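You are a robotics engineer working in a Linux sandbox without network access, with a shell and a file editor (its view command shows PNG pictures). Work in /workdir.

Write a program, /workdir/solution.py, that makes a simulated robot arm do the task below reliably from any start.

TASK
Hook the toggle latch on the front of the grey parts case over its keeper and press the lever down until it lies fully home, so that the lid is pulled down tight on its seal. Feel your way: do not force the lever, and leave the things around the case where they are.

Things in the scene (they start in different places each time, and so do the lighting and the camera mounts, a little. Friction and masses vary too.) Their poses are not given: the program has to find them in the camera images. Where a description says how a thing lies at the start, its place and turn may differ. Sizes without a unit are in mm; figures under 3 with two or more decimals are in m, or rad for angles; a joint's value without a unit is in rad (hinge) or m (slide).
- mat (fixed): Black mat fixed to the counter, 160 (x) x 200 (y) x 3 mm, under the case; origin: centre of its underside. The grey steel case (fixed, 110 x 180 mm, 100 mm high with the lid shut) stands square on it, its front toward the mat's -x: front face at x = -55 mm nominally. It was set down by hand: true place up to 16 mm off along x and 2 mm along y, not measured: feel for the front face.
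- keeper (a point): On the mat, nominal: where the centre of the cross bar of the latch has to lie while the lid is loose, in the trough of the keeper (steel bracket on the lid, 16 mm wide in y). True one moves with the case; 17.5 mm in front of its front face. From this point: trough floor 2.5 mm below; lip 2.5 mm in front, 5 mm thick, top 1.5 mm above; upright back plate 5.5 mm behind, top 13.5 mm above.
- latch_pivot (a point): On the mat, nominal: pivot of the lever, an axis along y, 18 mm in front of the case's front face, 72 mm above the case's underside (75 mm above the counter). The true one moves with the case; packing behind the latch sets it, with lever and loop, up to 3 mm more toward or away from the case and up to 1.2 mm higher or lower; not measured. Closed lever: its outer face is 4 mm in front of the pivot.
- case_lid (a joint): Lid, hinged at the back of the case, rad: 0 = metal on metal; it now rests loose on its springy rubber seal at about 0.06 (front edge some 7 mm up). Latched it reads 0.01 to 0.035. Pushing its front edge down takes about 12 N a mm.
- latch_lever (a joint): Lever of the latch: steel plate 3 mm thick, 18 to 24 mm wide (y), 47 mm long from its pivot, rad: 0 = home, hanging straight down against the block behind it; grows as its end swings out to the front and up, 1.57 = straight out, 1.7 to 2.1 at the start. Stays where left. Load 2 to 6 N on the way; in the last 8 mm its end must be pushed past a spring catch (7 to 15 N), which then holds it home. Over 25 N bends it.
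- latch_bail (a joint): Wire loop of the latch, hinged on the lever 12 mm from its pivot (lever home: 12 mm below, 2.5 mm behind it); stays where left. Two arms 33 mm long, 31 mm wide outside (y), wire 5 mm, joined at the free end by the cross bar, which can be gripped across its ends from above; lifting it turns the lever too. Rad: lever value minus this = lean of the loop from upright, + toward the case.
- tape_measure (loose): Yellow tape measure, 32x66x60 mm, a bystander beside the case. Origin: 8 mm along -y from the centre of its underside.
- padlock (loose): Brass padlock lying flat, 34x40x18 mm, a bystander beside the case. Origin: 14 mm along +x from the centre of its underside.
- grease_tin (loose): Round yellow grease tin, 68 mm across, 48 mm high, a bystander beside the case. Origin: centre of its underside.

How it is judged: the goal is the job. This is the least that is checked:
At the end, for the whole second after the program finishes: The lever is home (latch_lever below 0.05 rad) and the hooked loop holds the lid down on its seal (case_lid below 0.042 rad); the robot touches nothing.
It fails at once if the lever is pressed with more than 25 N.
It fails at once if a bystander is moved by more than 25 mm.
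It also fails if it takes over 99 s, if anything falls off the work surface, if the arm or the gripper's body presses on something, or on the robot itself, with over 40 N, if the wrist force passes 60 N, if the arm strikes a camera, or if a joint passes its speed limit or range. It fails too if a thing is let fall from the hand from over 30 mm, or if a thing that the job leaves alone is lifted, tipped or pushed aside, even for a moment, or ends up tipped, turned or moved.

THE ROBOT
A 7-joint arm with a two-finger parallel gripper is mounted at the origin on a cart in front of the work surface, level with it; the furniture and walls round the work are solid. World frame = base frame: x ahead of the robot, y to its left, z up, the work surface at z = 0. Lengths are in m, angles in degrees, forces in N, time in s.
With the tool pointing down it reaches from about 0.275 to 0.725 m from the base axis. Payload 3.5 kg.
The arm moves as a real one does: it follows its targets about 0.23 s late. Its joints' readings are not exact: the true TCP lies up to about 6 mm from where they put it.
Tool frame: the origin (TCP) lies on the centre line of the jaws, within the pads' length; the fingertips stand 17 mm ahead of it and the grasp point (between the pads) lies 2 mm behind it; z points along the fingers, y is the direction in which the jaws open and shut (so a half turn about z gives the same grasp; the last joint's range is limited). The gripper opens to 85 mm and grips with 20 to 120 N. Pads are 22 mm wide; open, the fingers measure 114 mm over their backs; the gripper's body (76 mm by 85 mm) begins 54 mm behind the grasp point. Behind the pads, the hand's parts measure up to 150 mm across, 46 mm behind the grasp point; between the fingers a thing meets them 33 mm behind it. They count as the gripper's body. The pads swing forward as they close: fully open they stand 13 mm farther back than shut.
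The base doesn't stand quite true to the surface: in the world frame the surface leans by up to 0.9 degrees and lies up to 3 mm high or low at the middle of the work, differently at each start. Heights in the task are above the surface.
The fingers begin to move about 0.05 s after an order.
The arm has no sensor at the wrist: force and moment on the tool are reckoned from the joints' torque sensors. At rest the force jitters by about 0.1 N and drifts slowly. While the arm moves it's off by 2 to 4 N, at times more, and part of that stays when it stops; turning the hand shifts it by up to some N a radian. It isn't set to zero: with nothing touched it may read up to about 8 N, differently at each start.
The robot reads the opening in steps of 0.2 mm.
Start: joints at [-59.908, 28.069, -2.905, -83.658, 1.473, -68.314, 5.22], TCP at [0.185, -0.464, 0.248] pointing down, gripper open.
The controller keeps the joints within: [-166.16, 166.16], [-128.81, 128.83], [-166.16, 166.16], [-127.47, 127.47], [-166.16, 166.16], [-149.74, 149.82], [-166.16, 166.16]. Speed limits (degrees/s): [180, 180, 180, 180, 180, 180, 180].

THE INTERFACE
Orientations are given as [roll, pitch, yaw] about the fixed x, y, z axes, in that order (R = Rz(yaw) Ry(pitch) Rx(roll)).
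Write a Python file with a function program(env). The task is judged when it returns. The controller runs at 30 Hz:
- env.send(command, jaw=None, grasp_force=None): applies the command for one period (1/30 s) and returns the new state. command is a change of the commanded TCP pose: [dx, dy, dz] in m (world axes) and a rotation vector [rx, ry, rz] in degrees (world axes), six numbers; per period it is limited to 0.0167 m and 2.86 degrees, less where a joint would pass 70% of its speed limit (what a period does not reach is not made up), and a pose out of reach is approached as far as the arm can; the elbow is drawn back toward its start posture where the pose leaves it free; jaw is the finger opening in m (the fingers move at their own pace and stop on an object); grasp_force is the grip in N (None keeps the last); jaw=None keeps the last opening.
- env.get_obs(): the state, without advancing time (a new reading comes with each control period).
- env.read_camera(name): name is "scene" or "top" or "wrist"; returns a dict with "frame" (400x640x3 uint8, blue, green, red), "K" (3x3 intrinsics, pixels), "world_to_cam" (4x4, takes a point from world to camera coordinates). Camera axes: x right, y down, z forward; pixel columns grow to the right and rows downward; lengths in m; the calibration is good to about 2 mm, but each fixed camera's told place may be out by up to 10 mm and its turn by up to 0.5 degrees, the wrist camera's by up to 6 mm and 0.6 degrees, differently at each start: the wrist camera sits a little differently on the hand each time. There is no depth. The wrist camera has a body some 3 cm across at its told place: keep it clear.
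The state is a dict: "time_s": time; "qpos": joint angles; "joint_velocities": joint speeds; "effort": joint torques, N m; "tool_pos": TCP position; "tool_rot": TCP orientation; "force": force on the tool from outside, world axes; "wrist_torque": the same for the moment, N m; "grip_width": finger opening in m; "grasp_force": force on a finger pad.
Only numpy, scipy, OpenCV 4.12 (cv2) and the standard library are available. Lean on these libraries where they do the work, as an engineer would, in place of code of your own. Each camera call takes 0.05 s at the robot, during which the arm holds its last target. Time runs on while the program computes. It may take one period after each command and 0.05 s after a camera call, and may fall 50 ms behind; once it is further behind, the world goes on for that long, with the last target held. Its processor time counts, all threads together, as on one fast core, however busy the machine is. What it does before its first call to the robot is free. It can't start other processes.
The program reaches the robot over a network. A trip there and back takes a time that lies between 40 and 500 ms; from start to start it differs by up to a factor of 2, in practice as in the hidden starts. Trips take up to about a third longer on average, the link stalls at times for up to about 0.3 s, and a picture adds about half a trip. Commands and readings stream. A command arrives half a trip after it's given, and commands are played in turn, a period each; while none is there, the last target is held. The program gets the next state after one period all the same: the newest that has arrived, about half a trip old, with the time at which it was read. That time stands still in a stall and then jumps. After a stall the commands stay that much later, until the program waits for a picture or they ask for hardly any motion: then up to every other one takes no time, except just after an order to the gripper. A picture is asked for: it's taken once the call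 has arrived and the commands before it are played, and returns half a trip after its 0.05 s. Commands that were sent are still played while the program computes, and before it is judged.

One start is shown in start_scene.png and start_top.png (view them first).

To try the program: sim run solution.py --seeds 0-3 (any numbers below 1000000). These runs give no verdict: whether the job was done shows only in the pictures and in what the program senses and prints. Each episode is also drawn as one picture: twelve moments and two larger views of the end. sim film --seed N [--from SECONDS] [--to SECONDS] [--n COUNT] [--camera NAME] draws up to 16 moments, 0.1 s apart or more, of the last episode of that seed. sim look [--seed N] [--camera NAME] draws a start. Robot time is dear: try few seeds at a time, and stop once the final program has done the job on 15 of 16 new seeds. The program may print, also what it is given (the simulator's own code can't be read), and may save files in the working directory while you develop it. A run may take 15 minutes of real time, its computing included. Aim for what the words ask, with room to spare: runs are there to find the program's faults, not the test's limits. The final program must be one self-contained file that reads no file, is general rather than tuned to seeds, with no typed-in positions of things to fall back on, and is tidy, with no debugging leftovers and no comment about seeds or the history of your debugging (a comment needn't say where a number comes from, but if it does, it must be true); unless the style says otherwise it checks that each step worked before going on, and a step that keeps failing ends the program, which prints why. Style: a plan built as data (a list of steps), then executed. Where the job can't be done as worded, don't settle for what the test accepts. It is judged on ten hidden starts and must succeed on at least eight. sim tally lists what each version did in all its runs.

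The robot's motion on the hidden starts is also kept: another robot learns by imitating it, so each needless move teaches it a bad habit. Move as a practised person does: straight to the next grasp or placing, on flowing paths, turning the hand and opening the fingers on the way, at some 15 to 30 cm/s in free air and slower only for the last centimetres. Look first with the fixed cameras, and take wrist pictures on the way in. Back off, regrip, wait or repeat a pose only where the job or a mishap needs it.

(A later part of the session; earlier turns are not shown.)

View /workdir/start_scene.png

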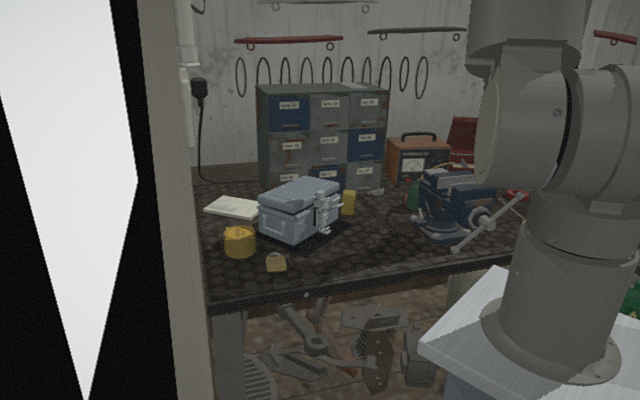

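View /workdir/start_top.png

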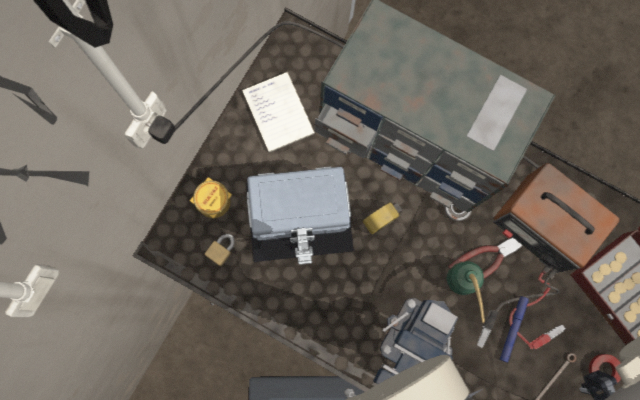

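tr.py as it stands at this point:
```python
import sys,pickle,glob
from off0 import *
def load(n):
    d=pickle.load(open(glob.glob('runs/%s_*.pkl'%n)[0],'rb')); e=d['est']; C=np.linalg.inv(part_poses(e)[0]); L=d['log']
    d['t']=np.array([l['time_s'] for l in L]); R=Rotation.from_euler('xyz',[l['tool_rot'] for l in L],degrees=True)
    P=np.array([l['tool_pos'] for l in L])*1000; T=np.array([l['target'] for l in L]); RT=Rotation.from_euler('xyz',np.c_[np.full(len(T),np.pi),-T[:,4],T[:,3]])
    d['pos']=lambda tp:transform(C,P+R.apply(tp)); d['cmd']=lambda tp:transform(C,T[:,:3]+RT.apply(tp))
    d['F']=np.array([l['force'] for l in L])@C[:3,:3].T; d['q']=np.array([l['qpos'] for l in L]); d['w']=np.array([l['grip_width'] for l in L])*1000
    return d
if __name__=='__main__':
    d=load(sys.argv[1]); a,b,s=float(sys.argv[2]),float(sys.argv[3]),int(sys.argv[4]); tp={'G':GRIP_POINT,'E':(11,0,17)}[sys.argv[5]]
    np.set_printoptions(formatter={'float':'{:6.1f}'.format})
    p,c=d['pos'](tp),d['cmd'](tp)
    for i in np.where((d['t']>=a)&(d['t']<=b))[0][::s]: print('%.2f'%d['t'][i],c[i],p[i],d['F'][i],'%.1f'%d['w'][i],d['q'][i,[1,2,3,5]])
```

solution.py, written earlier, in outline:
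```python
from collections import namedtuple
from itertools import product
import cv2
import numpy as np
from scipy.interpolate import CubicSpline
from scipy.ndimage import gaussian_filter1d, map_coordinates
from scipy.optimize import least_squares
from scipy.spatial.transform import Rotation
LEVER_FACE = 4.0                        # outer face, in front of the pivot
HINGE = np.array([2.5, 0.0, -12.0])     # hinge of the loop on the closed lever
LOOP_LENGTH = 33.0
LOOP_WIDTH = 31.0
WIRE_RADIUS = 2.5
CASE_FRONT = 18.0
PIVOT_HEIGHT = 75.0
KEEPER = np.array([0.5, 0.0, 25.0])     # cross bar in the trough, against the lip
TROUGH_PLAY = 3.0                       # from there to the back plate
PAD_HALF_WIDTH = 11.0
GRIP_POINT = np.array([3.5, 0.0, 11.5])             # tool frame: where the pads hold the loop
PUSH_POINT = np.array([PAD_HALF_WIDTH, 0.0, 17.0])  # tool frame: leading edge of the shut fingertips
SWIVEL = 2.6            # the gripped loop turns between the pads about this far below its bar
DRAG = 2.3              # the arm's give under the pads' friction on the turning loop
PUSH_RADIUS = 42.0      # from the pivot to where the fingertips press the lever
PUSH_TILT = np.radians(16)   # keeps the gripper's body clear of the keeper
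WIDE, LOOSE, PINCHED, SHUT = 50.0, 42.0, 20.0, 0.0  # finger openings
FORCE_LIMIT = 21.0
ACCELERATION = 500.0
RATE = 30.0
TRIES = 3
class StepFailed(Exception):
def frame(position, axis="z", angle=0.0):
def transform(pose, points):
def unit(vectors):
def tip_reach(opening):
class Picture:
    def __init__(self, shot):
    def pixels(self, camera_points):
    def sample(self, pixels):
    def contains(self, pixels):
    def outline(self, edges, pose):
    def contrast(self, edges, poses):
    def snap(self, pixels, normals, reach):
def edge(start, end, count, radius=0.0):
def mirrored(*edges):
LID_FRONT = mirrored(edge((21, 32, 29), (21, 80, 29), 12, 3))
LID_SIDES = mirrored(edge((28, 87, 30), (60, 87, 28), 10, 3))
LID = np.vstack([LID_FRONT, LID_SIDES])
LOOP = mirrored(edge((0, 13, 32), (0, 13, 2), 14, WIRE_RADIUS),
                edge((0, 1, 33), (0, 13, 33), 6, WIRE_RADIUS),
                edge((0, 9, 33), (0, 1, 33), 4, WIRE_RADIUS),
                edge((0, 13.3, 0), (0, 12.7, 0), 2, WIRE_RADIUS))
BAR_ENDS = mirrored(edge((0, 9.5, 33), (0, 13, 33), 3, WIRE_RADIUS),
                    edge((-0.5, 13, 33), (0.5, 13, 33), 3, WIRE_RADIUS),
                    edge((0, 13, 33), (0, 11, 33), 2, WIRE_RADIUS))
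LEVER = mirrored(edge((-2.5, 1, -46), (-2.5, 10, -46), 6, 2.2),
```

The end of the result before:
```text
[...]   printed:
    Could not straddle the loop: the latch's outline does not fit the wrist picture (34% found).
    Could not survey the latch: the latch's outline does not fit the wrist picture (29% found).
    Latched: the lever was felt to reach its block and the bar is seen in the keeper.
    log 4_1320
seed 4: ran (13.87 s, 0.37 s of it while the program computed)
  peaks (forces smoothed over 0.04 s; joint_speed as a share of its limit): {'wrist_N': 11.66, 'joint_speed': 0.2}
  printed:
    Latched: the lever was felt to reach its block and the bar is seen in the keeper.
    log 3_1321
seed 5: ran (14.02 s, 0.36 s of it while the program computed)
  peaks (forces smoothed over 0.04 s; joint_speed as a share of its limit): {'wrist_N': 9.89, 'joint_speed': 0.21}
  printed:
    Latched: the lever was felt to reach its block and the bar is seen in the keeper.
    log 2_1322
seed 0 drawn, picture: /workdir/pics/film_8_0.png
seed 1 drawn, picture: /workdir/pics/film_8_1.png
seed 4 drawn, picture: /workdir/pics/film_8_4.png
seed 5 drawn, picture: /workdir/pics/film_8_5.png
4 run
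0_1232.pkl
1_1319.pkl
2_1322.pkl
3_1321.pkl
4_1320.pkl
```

```bash
cd /workdir; python3 rep.py 1 2 3 4; cat > vis.py <<'E'
from tr import *
def views(d): return [View(pic(s),d['mount'],pad_edges(s['obs']['grip_width']*1000)) for s in d['shots'] if s['name']=='wrist'][1:]
def rough(d): return find_case(Picture([s for s in d['shots'] if s['name']=='top'][0]))[1]
if __name__=='__main__':
  rows=[]
  for a in sys.argv[1:]:
    n,i,j=(a+':0:1').split(':')[:3]; d=load(n); V=views(d); V=[V[int(i)],V[int(j)]]; r=rough(d)
    s=search_outlines(r,V[0]); e1,q1=fit_outlines(s,r,V[:1]); e2,q2=fit_outlines(e1,r,V)
    print(a,r[:4],'\n',s,'\n',e1,q1,'\n',e2,q2)
    rows.append(np.hstack([draw(e1,V[:1],z=2)[0][:680,:900],draw(e2,V,z=2)[1][:680,:1100]]))
  cv2.imwrite('z.png',np.vstack(rows))
E
python3 vis.py 4:0:1 4:2:4 4:3:4
```

View /workdir/m.png

View /workdir/z.png

```text
run 1 t loca 0.0 surv 3.3 stra 5.0 grip 5.4 hook 7.3 rele 7.5 swin 9.8 pres 11.0 with 11.6 insp 12.1
  v1 [465.67 -62.64  80.76  -0.14   1.35  -0.04   0.14   1.84  -0.77   1.42   5.    -1.71]
  v2 [466.53 -63.27  80.5   -0.14   1.19   0.02   0.27   1.85  -0.78   1.41   4.95  -1.57  -0.73   0.55   0.28]
  seat [ 4.82  0.07 22.73] F [-4.04  4.22  4.26] w 29.5 peak hook 10.1 swing 6.3 press 9.4 stop [ -2.    -0.45 -39.51] q4 -120.4 q3 -12.8
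run 2 t loca 0.0 surv 3.4 stra 5.3 grip 5.7 hook 7.7 rele 7.9 swin 10.2 pres 11.6 with 12.2 insp 12.7
  v1 [454.74 -29.16  79.68  -0.13   0.25  -0.03  -0.43   2.1   -0.57   0.82  -4.73   3.67]
  v2 [454.43 -28.27  78.14  -0.13  -0.39  -0.19  -0.52   2.11  -0.57   0.83  -4.73   3.77   0.43  -0.18   0.1 ]
  seat [ 4.16  0.1  22.34] F [0.06 0.1  6.22] w 29.4 peak hook 7.3 swing 9.3 press 10.8 stop [ -0.49  -0.2  -39.39] q4 -122.7 q3 -14.3
run 3 t loca 0.0 surv 3.6 stra 5.6 grip 6.0 hook 7.8 rele 7.9 swin 10.2 pres 11.5 with 12.1 insp 12.5
  v1 [523.77  18.07  77.87  -0.25   4.33   0.    -0.23   2.05  -0.63  -0.58  -0.82   3.4 ]
  v2 [523.47  16.69  78.86  -0.25   4.72   0.05   0.02   2.05  -0.63  -0.6   -0.84   3.49   0.13   0.76   0.21]
  seat [ 4.01  0.14 22.53] F [-4.27  0.02  0.59] w 29.5 peak hook 13.7 swing 6.5 press 9.1 stop [ -0.42   0.58 -39.16] q4 -109.6 q3 -14.1
run 4 t loca 0.0 surv 3.9 stra 5.4 surv 7.7 surv 8.7 stra 10.4 grip 10.8 hook 12.6 rele 12.8 swin 15.1 pres 16.3 with 16.9 insp 17.4
  v1 [496.17  88.85  78.53  -0.25  -0.91   0.19  -0.01   1.87  -0.55  -4.74   4.08  -1.28]
  v2 [495.93  89.56  76.8   -0.25  -2.1   -0.08  -0.19   2.02  -0.57  -4.75   4.04  -1.17   0.2    0.42   0.09]
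  seat [ 3.38  0.31 22.53] F [-6.36  4.56  5.59] w 29.5 peak hook 10.1 swing 7.2 press 12.5 stop [ -1.65  -0.11 -39.49] q4 -112.8 q3 -17.6
4:0:1 [484.17 102.66  75.    -0.24] 
 [495.77  90.66  78.    -0.27  -1.     0.     0.     1.9   -0.6   -4.8    4.     0.     0.     0.     0.  ] 
 [495.27  90.78  74.17  -0.26  -1.79  -0.04   0.02   2.01  -0.57  -4.76   4.11  -1.34   0.     0.     0.  ] 0.5 
 [495.63  89.74  74.46  -0.24  -2.5   -0.01   0.87   2.06  -0.53  -4.76   4.06  -1.18   0.03   0.65   0.3 ] 0.34090909090909094
4:2:4 [484.17 102.66  75.    -0.24] 
 [496.17  86.66  63.    -0.23  -3.     0.     0.     2.12   0.    -4.8    4.     0.     0.     0.     0.  ] 
 [496.94  87.68  80.55  -0.23  -1.27   0.06  -0.     1.87  -0.39  -4.77   4.08  -1.24   0.     0.     0.  ] 0.28846153846153844 
 [496.91  89.43  77.39  -0.23  -2.97   0.08  -0.58   2.02  -0.56  -4.76   4.05  -1.14   0.2    0.24   0.28] 0.5681818181818181
4:3:4 [484.17 102.66  75.    -0.24] 
 [495.37  86.66  64.5   -0.25  -2.     0.     0.     2.2   -0.08  -4.8    4.     0.     0.     0.     0.  ] 
 [496.17  88.85  78.53  -0.25  -0.91   0.19  -0.01   1.87  -0.55  -4.74   4.08  -1.28   0.     0.     0.  ] 0.5384615384615384 
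 [495.93  89.56  76.8   -0.25  -2.1   -0.08  -0.19   2.02  -0.57  -4.75   4.04  -1.17   0.2    0.42   0.09] 0.4318181818181818
```

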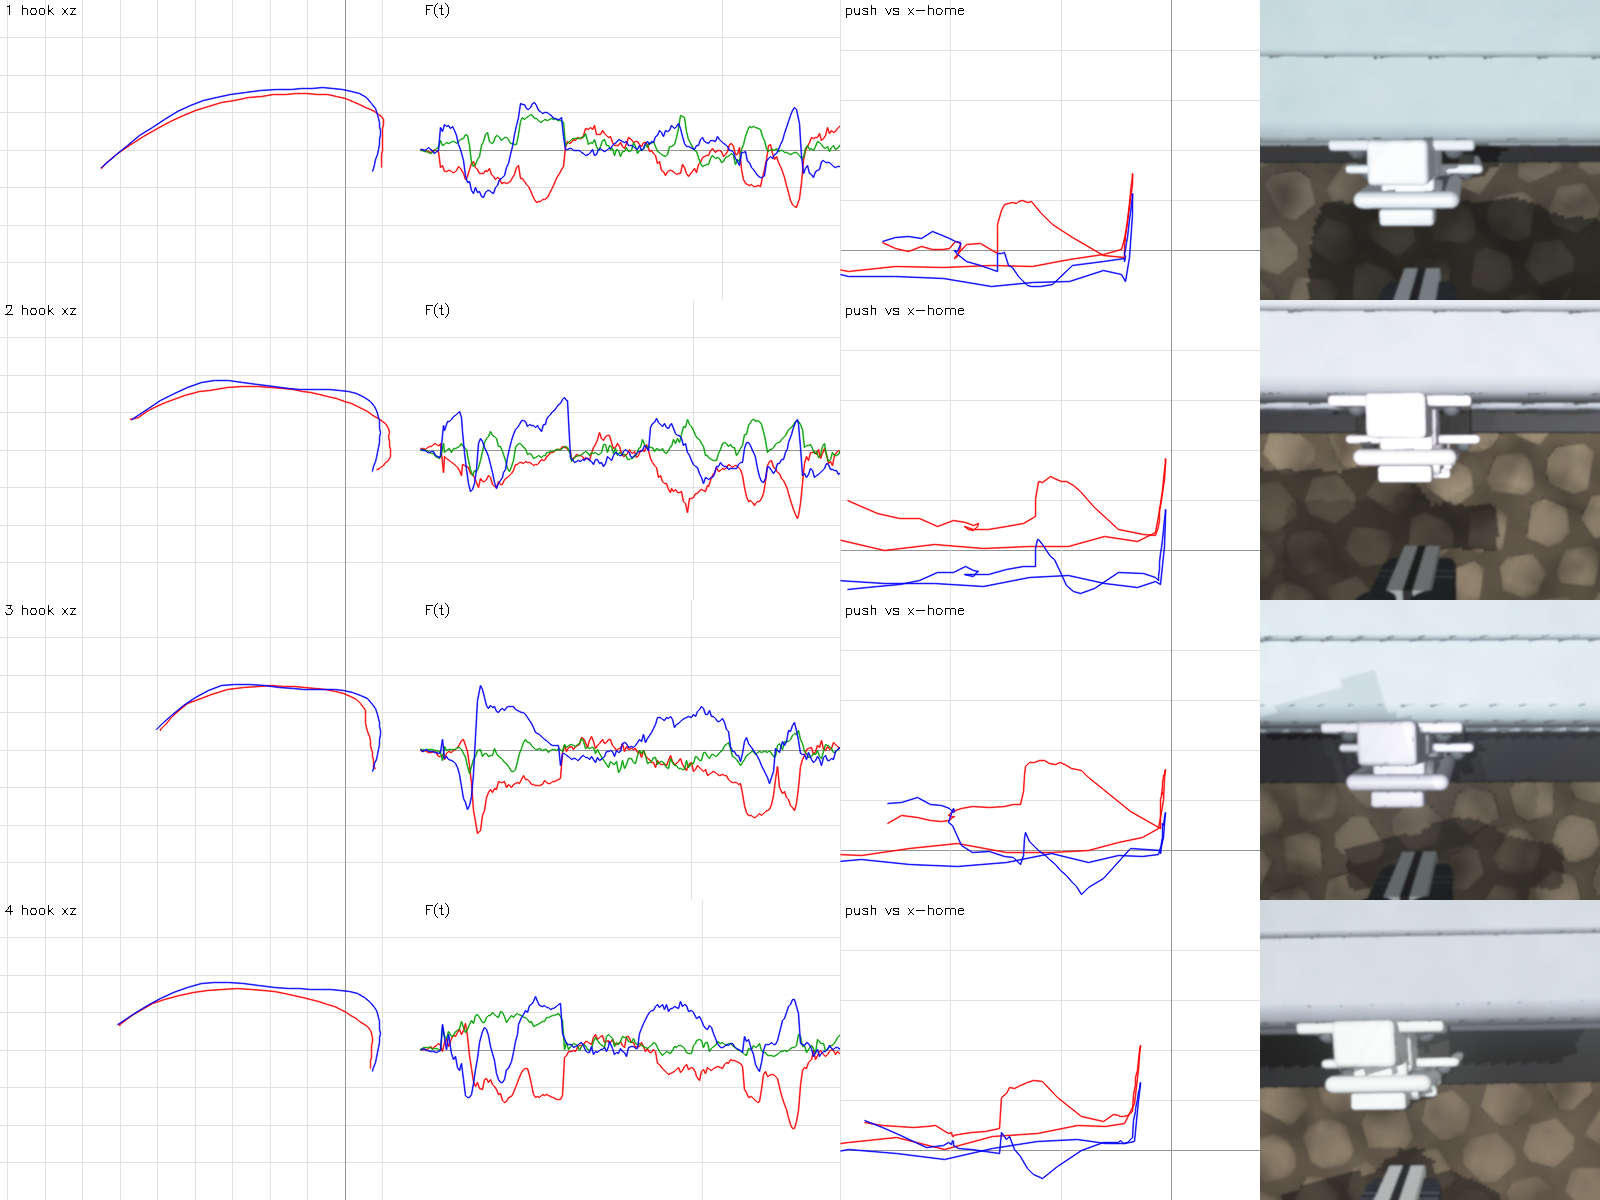

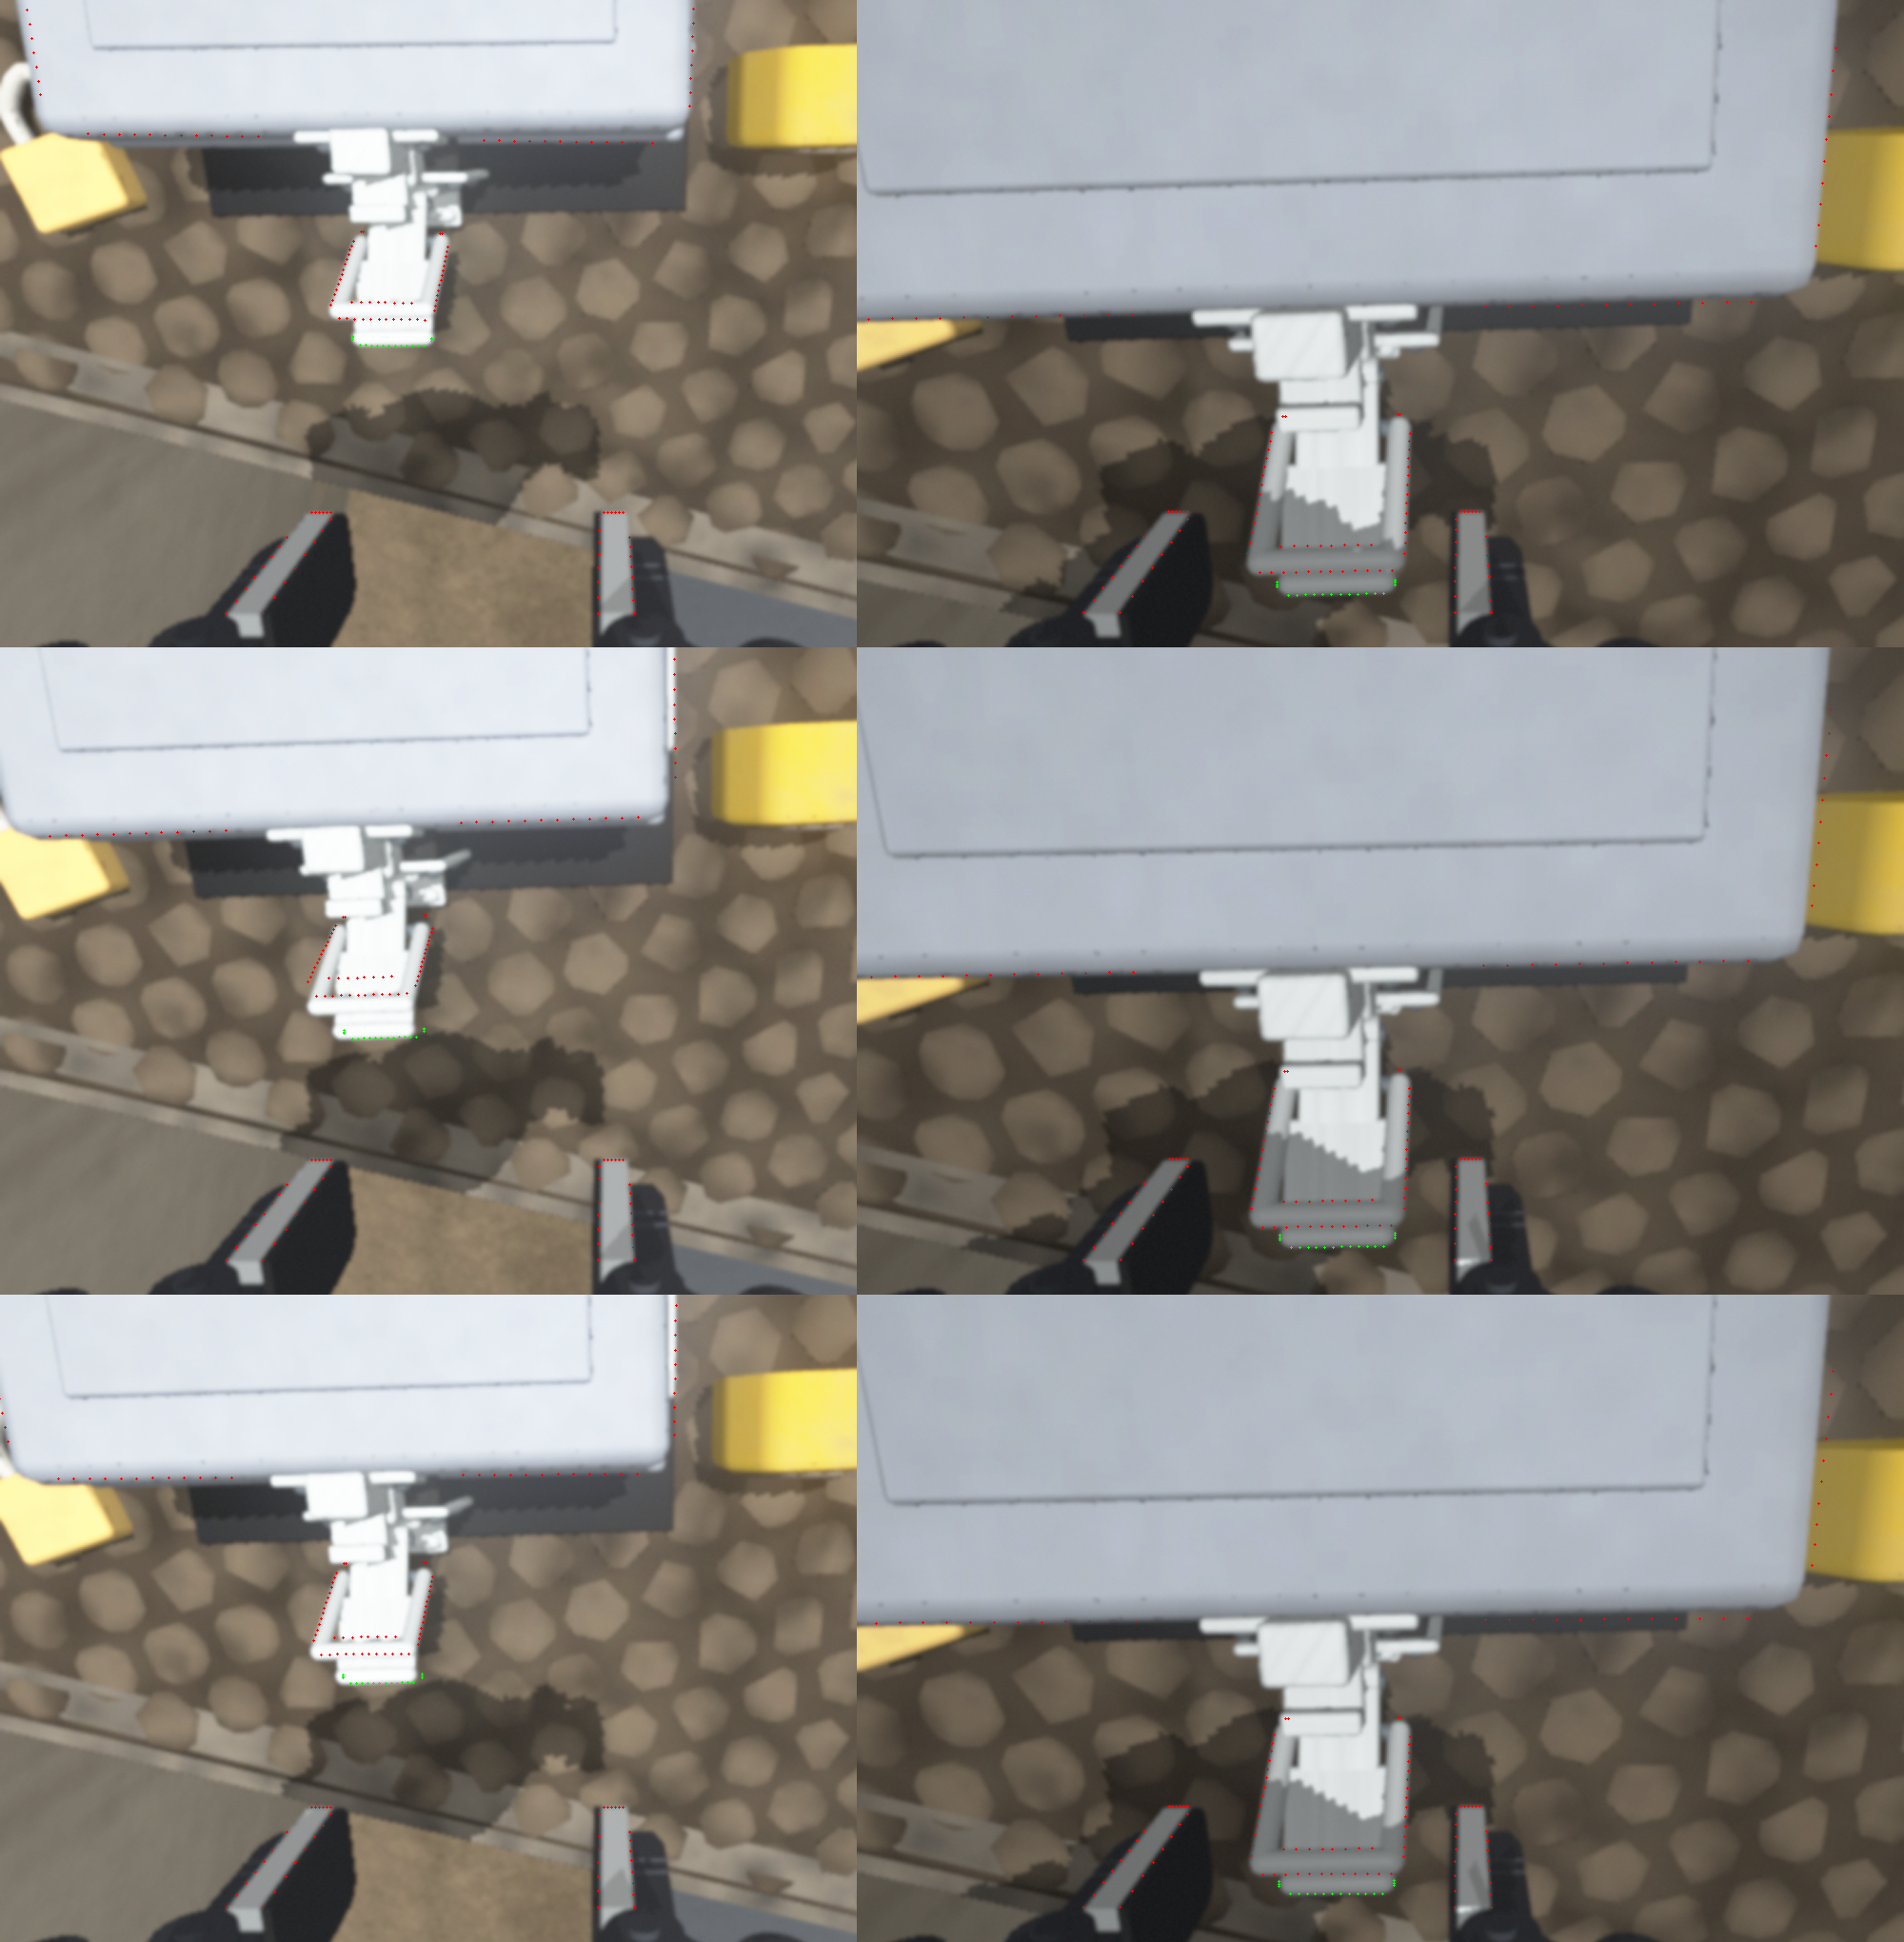

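```bash
cd /workdir; cat > cal2.py <<'E'
from vis import *
import solution as S
LIP=mirrored(edge((-7.0,0.5,1.4),(-7.0,6.5,1.4),5,.5),edge((-6.5,7.5,1.4),(-3.5,7.5,1.2),4,.5))
BLK=mirrored(edge((6.8,0.5,12.6),(6.8,6.5,12.6),5,.5),edge((8,7.5,12.5),(14,7.5,12.2),4,.5))
rows=[]
for n in sys.argv[1:]:
    d=load(n); VV=views(d); V=VV[:2]; r=rough(d)
    e1,q1=fit_outlines(search_outlines(r,V[0]),r,V[:1]); e,q=fit_outlines(e1,r,V); e,q=fit_outlines(e,r,V)
    print(n,e,q1,q)
    ims=draw(e,V,z=4)
    for k,v in enumerate(V):
        P=poses_in_view(e,v,k==0); out=[]
        for nm,ed,p in (('frL',LID_FRONT[:12],0),('frR',LID_FRONT[12:],0),('sL',LID_SIDES[:10],0),('sR',LID_SIDES[10:],0),('armL',LOOP[:14],2),('armR',LOOP[26:40],2),('barF',LOOP[np.r_[14:20,40:46]],2),('barB',LOOP[np.r_[20:24,46:50]],2),('hL',LOOP[24:26],2),('hR',LOOP[50:],2),('bd',LEVER[np.r_[:6,9:15]],1),('bdL',LEVER[6:9],1),('bdR',LEVER[15:],1)):
            u,nn=v.picture.outline(ed,P[p]); t,w=v.picture.snap(u,nn,3); out.append('%s %4.1f(%.1f)'%(nm,(((t-u)*nn).sum(1)*w).sum()/(w.sum()+1e-9),w.mean()))
        print('  ',' '.join(out))
        for ed in (LIP,BLK):
            for u in v.picture.outline(ed,P[0]@frame(KEEPER))[0]: cv2.circle(ims[k],tuple(np.int32(np.round((u+.5)*4-.5))),1,(255,0,0),-1)
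        c=np.int32(v.picture.pixels(transform(P[0],(-12,0,20)))*4); ims[k]=ims[k][c[1]-330:c[1]+330,c[0]-240:c[0]+240]
    for nm,ed in (('lip',LIP),('blk',BLK)):
        k=KEEPER.copy()
        for reach in (4,2,2):
            Ps=[poses_in_view(e,v,i==0)[0] for i,v in enumerate(V)]
            fd=[v.picture.snap(*v.picture.outline(ed,P@frame(k)),reach) for v,P in zip(V,Ps)]
            def res(k):
                o=[v.picture.outline(ed,P@frame(k)) for v,P in zip(V,Ps)]
                return np.concatenate([((u-t)*nn).sum(1)*w for (u,nn),(t,w) in zip(o,fd)])
            k=least_squares(res,k,loss='soft_l1',f_scale=.4).x
        print('  ',nm,k)
    rows.append(np.vstack(ims))
cv2.imwrite('z.png',np.hstack(rows[:4]))
E
python3 cal2.py 0 1 2 3 4; sim film --seed 5 --camera wrist --from 5.7 --to 8.2 --n 6; python3 tr.py 2 5.3 8.1 3 G
```

View /workdir/z.png

```text
0 [484.77 -28.33  74.82  -0.17  -1.08  -0.14  -0.29   1.96  -0.62   0.14   5.27   1.12   0.4   -0.14   0.05] 0.75 0.6826923076923077
   frL -0.4(0.9) frR -0.0(1.0) sL  0.1(0.9) sR  1.9(1.0) armL -0.0(1.0) armR -0.2(1.0) barF -0.2(0.2) barB -0.5(0.7) hL -2.4(0.1) hR -0.8(1.0) bd -0.2(1.0) bdL -0.5(1.0) bdR -0.7(1.0)
   frL -0.1(1.0) frR  0.1(1.0) sL  0.0(0.0) sR -0.1(1.0) armL  0.0(1.0) armR -0.0(0.9) barF -0.3(0.2) barB -2.8(0.0) hL -1.3(1.0) hR -2.0(1.0) bd  0.1(1.0) bdL -0.6(1.0) bdR -0.1(1.0)
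   lip [ 0.49  0.35 22.66]
   blk [ 0.24  0.3  22.65]
1 [466.53 -63.26  80.5   -0.14   1.2    0.02   0.26   1.85  -0.78   1.41   4.95  -1.57  -0.74   0.54   0.29] 0.6538461538461539 0.6153846153846154
   frL -0.3(0.9) frR  0.5(1.0) sL  0.0(0.9) sR  0.0(1.0) armL  0.4(1.0) armR  0.1(1.0) barF -0.3(0.2) barB  0.1(0.1) hL  0.0(0.0) hR -0.9(1.0) bd -0.1(1.0) bdL -0.6(1.0) bdR -0.2(1.0)
   frL -0.1(1.0) frR -0.3(0.9) sL  0.0(0.0) sR -0.1(0.1) armL -0.3(1.0) armR -0.1(1.0) barF  1.1(0.2) barB  0.0(0.0) hL -2.7(0.9) hR -2.6(1.0) bd -0.0(1.0) bdL -1.9(0.0) bdR -1.7(0.1)
   lip [ 2.69 -1.38 28.23]
   blk [ 1.86 -1.05 26.84]
2 [454.42 -28.27  78.15  -0.13  -0.4   -0.19  -0.53   2.11  -0.57   0.83  -4.73   3.79   0.44  -0.17   0.1 ] 0.6346153846153846 0.5113636363636364
   frL -0.1(0.8) frR  0.1(1.0) sL  0.5(0.6) sR  1.1(0.6) armL  0.1(1.0) armR  0.1(1.0) barF -1.1(0.3) barB -1.3(0.2) hL -0.5(1.0) hR -0.4(1.0) bd -0.2(1.0) bdL -0.9(1.0) bdR  0.4(1.0)
   frL  0.2(0.0) frR  0.7(0.0) sL  0.0(0.0) sR -0.1(1.0) armL -0.3(0.8) armR -0.3(0.8) barF -0.1(0.4) barB  0.0(0.0) hL -1.8(0.6) hR -1.7(1.0) bd -0.0(1.0) bdL -1.0(1.0) bdR -0.0(1.0)
   lip [ 0.73  0.09 23.27]
   blk [ 1.67 -0.49 24.45]
3 [523.47  16.69  78.86  -0.25   4.71   0.05   0.01   2.05  -0.63  -0.6   -0.84   3.5    0.13   0.76   0.2 ] 0.5909090909090909 0.4318181818181818
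   frL -0.1(0.8) frR  0.0(1.0) sL  0.9(0.2) sR  0.7(0.5) armL  0.0(1.0) armR -0.5(1.0) barF  0.2(0.2) barB -1.2(0.4) hL  0.0(0.0) hR -0.6(1.0) bd -0.0(1.0) bdL -0.6(1.0) bdR -0.2(1.0)
   frL  0.0(0.0) frR  0.0(0.0) sL  0.0(0.0) sR -0.0(1.0) armL  0.0(1.0) armR  0.1(1.0) barF  0.3(0.3) barB  0.0(0.0) hL -0.9(0.8) hR -1.2(1.0) bd -0.1(1.0) bdL -0.6(1.0) bdR -0.1(1.0)
   lip [ 0.12  1.14 21.2 ]
   blk [-0.71  0.35 23.67]
4 [496.58  89.9   75.77  -0.24  -3.28  -0.15  -0.08   2.04  -0.55  -4.76   4.06  -1.18   0.35   0.51   0.36] 0.5 0.625
   frL -0.8(0.7) frR -1.0(0.5) sL  0.0(0.6) sR  1.0(0.5) armL  0.1(1.0) armR -0.0(1.0) barF  0.1(0.2) barB -0.4(0.1) hL -1.3(1.0) hR -1.0(1.0) bd  0.1(1.0) bdL  0.4(1.0) bdR -0.3(1.0)
   frL  0.3(0.9) frR  0.1(0.9) sL  0.0(0.0) sR -0.1(1.0) armL  0.1(1.0) armR  0.3(1.0) barF  0.3(0.2) barB -1.4(0.0) hL  0.0(0.0) hR -1.7(1.0) bd -0.2(1.0) bdL -0.2(1.0) bdR -0.1(1.0)
   lip [ 0.37  0.17 24.46]
   blk [ 0.6  -0.04 24.75]
picture: /workdir/pics/part_1_5.png
5.33 [ -27.7   -0.7   30.5] [ -27.7   -0.7   30.5] [   0.0   -6.9    0.5] 50.0 [  29.1   -1.4 -108.9  -42.1]
5.42 [ -28.4   -0.2   29.1] [ -27.6   -0.7   30.5] [  -0.0   -6.9    0.3] 50.0 [  29.1   -1.5 -108.8  -42.1]
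5.53 [ -28.4   -0.2   29.0] [ -27.5   -0.7   30.5] [   0.2   -7.3    0.2] 50.0 [  29.2   -1.7 -108.7  -42.1]
5.62 [ -28.4   -0.2   29.0] [ -27.8   -0.5   29.9] [   0.5   -7.9   -0.5] 43.0 [  29.3   -1.9 -108.7  -42.0]
5.72 [ -28.4   -0.2   29.0] [ -28.5   -0.1   29.2] [  -3.2   -6.0    3.7] 29.4 [  29.5   -2.2 -108.7  -42.0]
5.83 [ -27.4   -0.2   29.7] [ -28.6   -0.1   29.1] [  -1.5   -6.7    4.2] 29.4 [  29.6   -2.5 -108.6  -42.0]
5.92 [ -22.8   -0.1   32.6] [ -28.6   -0.1   29.1] [  -2.3   -6.7    5.0] 29.4 [  29.7   -2.8 -108.5  -42.0]
6.03 [ -17.4   -0.1   34.2] [ -27.6   -0.1   29.4] [  -3.5   -6.0    4.7] 29.4 [  29.8   -3.0 -108.2  -42.0]
6.12 [ -11.6   -0.0   33.8] [ -25.1   -0.1   30.8] [  -2.3   -6.9   -2.2] 29.4 [  29.9   -3.1 -107.6  -42.5]
6.22 [  -6.1    0.0   33.1] [ -21.4    0.1   32.2] [  -3.4  -10.3   -4.9] 29.4 [  30.2   -3.2 -106.8  -43.1]
6.33 [  -2.0    0.0   33.0] [ -15.7    0.1   33.3] [  -5.1   -9.2    1.2] 29.4 [  30.6   -3.2 -105.7  -43.8]
6.42 [   1.6    0.0   32.5] [  -9.8    0.0   33.4] [  -4.4   -5.8    0.7] 29.4 [  31.2   -3.2 -104.6  -44.2]
6.53 [   3.9    0.0   30.8] [  -5.7   -0.0   32.9] [  -3.8   -4.5   -1.6] 29.4 [  31.7   -3.2 -103.8  -44.6]
6.62 [   4.4   -0.0   29.4] [  -2.4   -0.1   32.1] [  -5.2   -5.3   -4.7] 29.4 [  32.1   -3.1 -103.1  -45.0]
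6.72 [   4.7   -0.0   27.9] [   0.9   -0.0   31.1] [  -4.7   -7.1   -3.3] 29.4 [  32.5   -3.1 -102.5  -45.1]
6.83 [   4.6    0.0   26.0] [   3.0    0.1   30.1] [  -3.8   -9.3   -0.6] 29.4 [  32.8   -3.2 -102.2  -45.1]
6.92 [   4.2    0.0   24.1] [   4.4    0.1   29.2] [  -2.9   -8.2    2.5] 29.4 [  33.1   -3.2 -102.0  -45.0]
7.03 [   3.7    0.0   22.3] [   5.8    0.0   27.9] [  -1.8   -6.0    3.8] 29.4 [  33.3   -3.4 -101.9  -44.7]
7.12 [   3.7    0.0   22.2] [   5.9    0.1   26.1] [  -1.7   -6.7    4.2] 29.4 [  33.5   -3.5 -101.9  -44.5]
7.22 [   3.7    0.0   22.2] [   6.1    0.1   24.6] [  -2.0   -7.5    3.7] 29.4 [  33.7   -3.7 -101.9  -44.3]
7.33 [   3.7    0.0   22.2] [   5.7    0.1   23.5] [  -2.1   -7.8    3.6] 29.4 [  33.9   -3.8 -101.9  -44.1]
7.42 [   3.7    0.0   22.2] [   5.0    0.1   22.8] [  -1.5   -7.6    3.8] 29.4 [  34.0   -4.0 -102.0  -44.0]
7.53 [   3.7    0.0   22.2] [   4.7    0.1   22.6] [  -0.9   -7.2    4.9] 29.4 [  34.0   -4.1 -102.0  -44.0]
7.62 [   3.7    0.0   22.2] [   4.4    0.1   22.5] [  -0.4   -6.9    5.7] 29.4 [  34.1   -4.2 -101.9  -44.0]
7.72 [   3.7    0.0   22.2] [   4.2    0.1   22.3] [  -0.1   -6.8    6.6] 29.4 [  34.1   -4.3 -101.9  -44.0]
7.83 [   3.7    0.0   22.2] [   3.9    0.1   22.2] [   0.1   -6.4    7.0] 29.4 [  34.2   -4.5 -101.9  -44.0]
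7.92 [   3.7    0.0   22.2] [   3.2   -0.0   21.8] [  -1.5   -8.4   -0.8] 35.2 [  34.2   -4.6 -101.9  -44.0]
8.03 [   2.6   -0.0   22.4] [   3.1   -0.2   21.5] [  -0.9   -7.6   -1.0] 42.0 [  34.3   -4.7 -101.9  -44.0]
```

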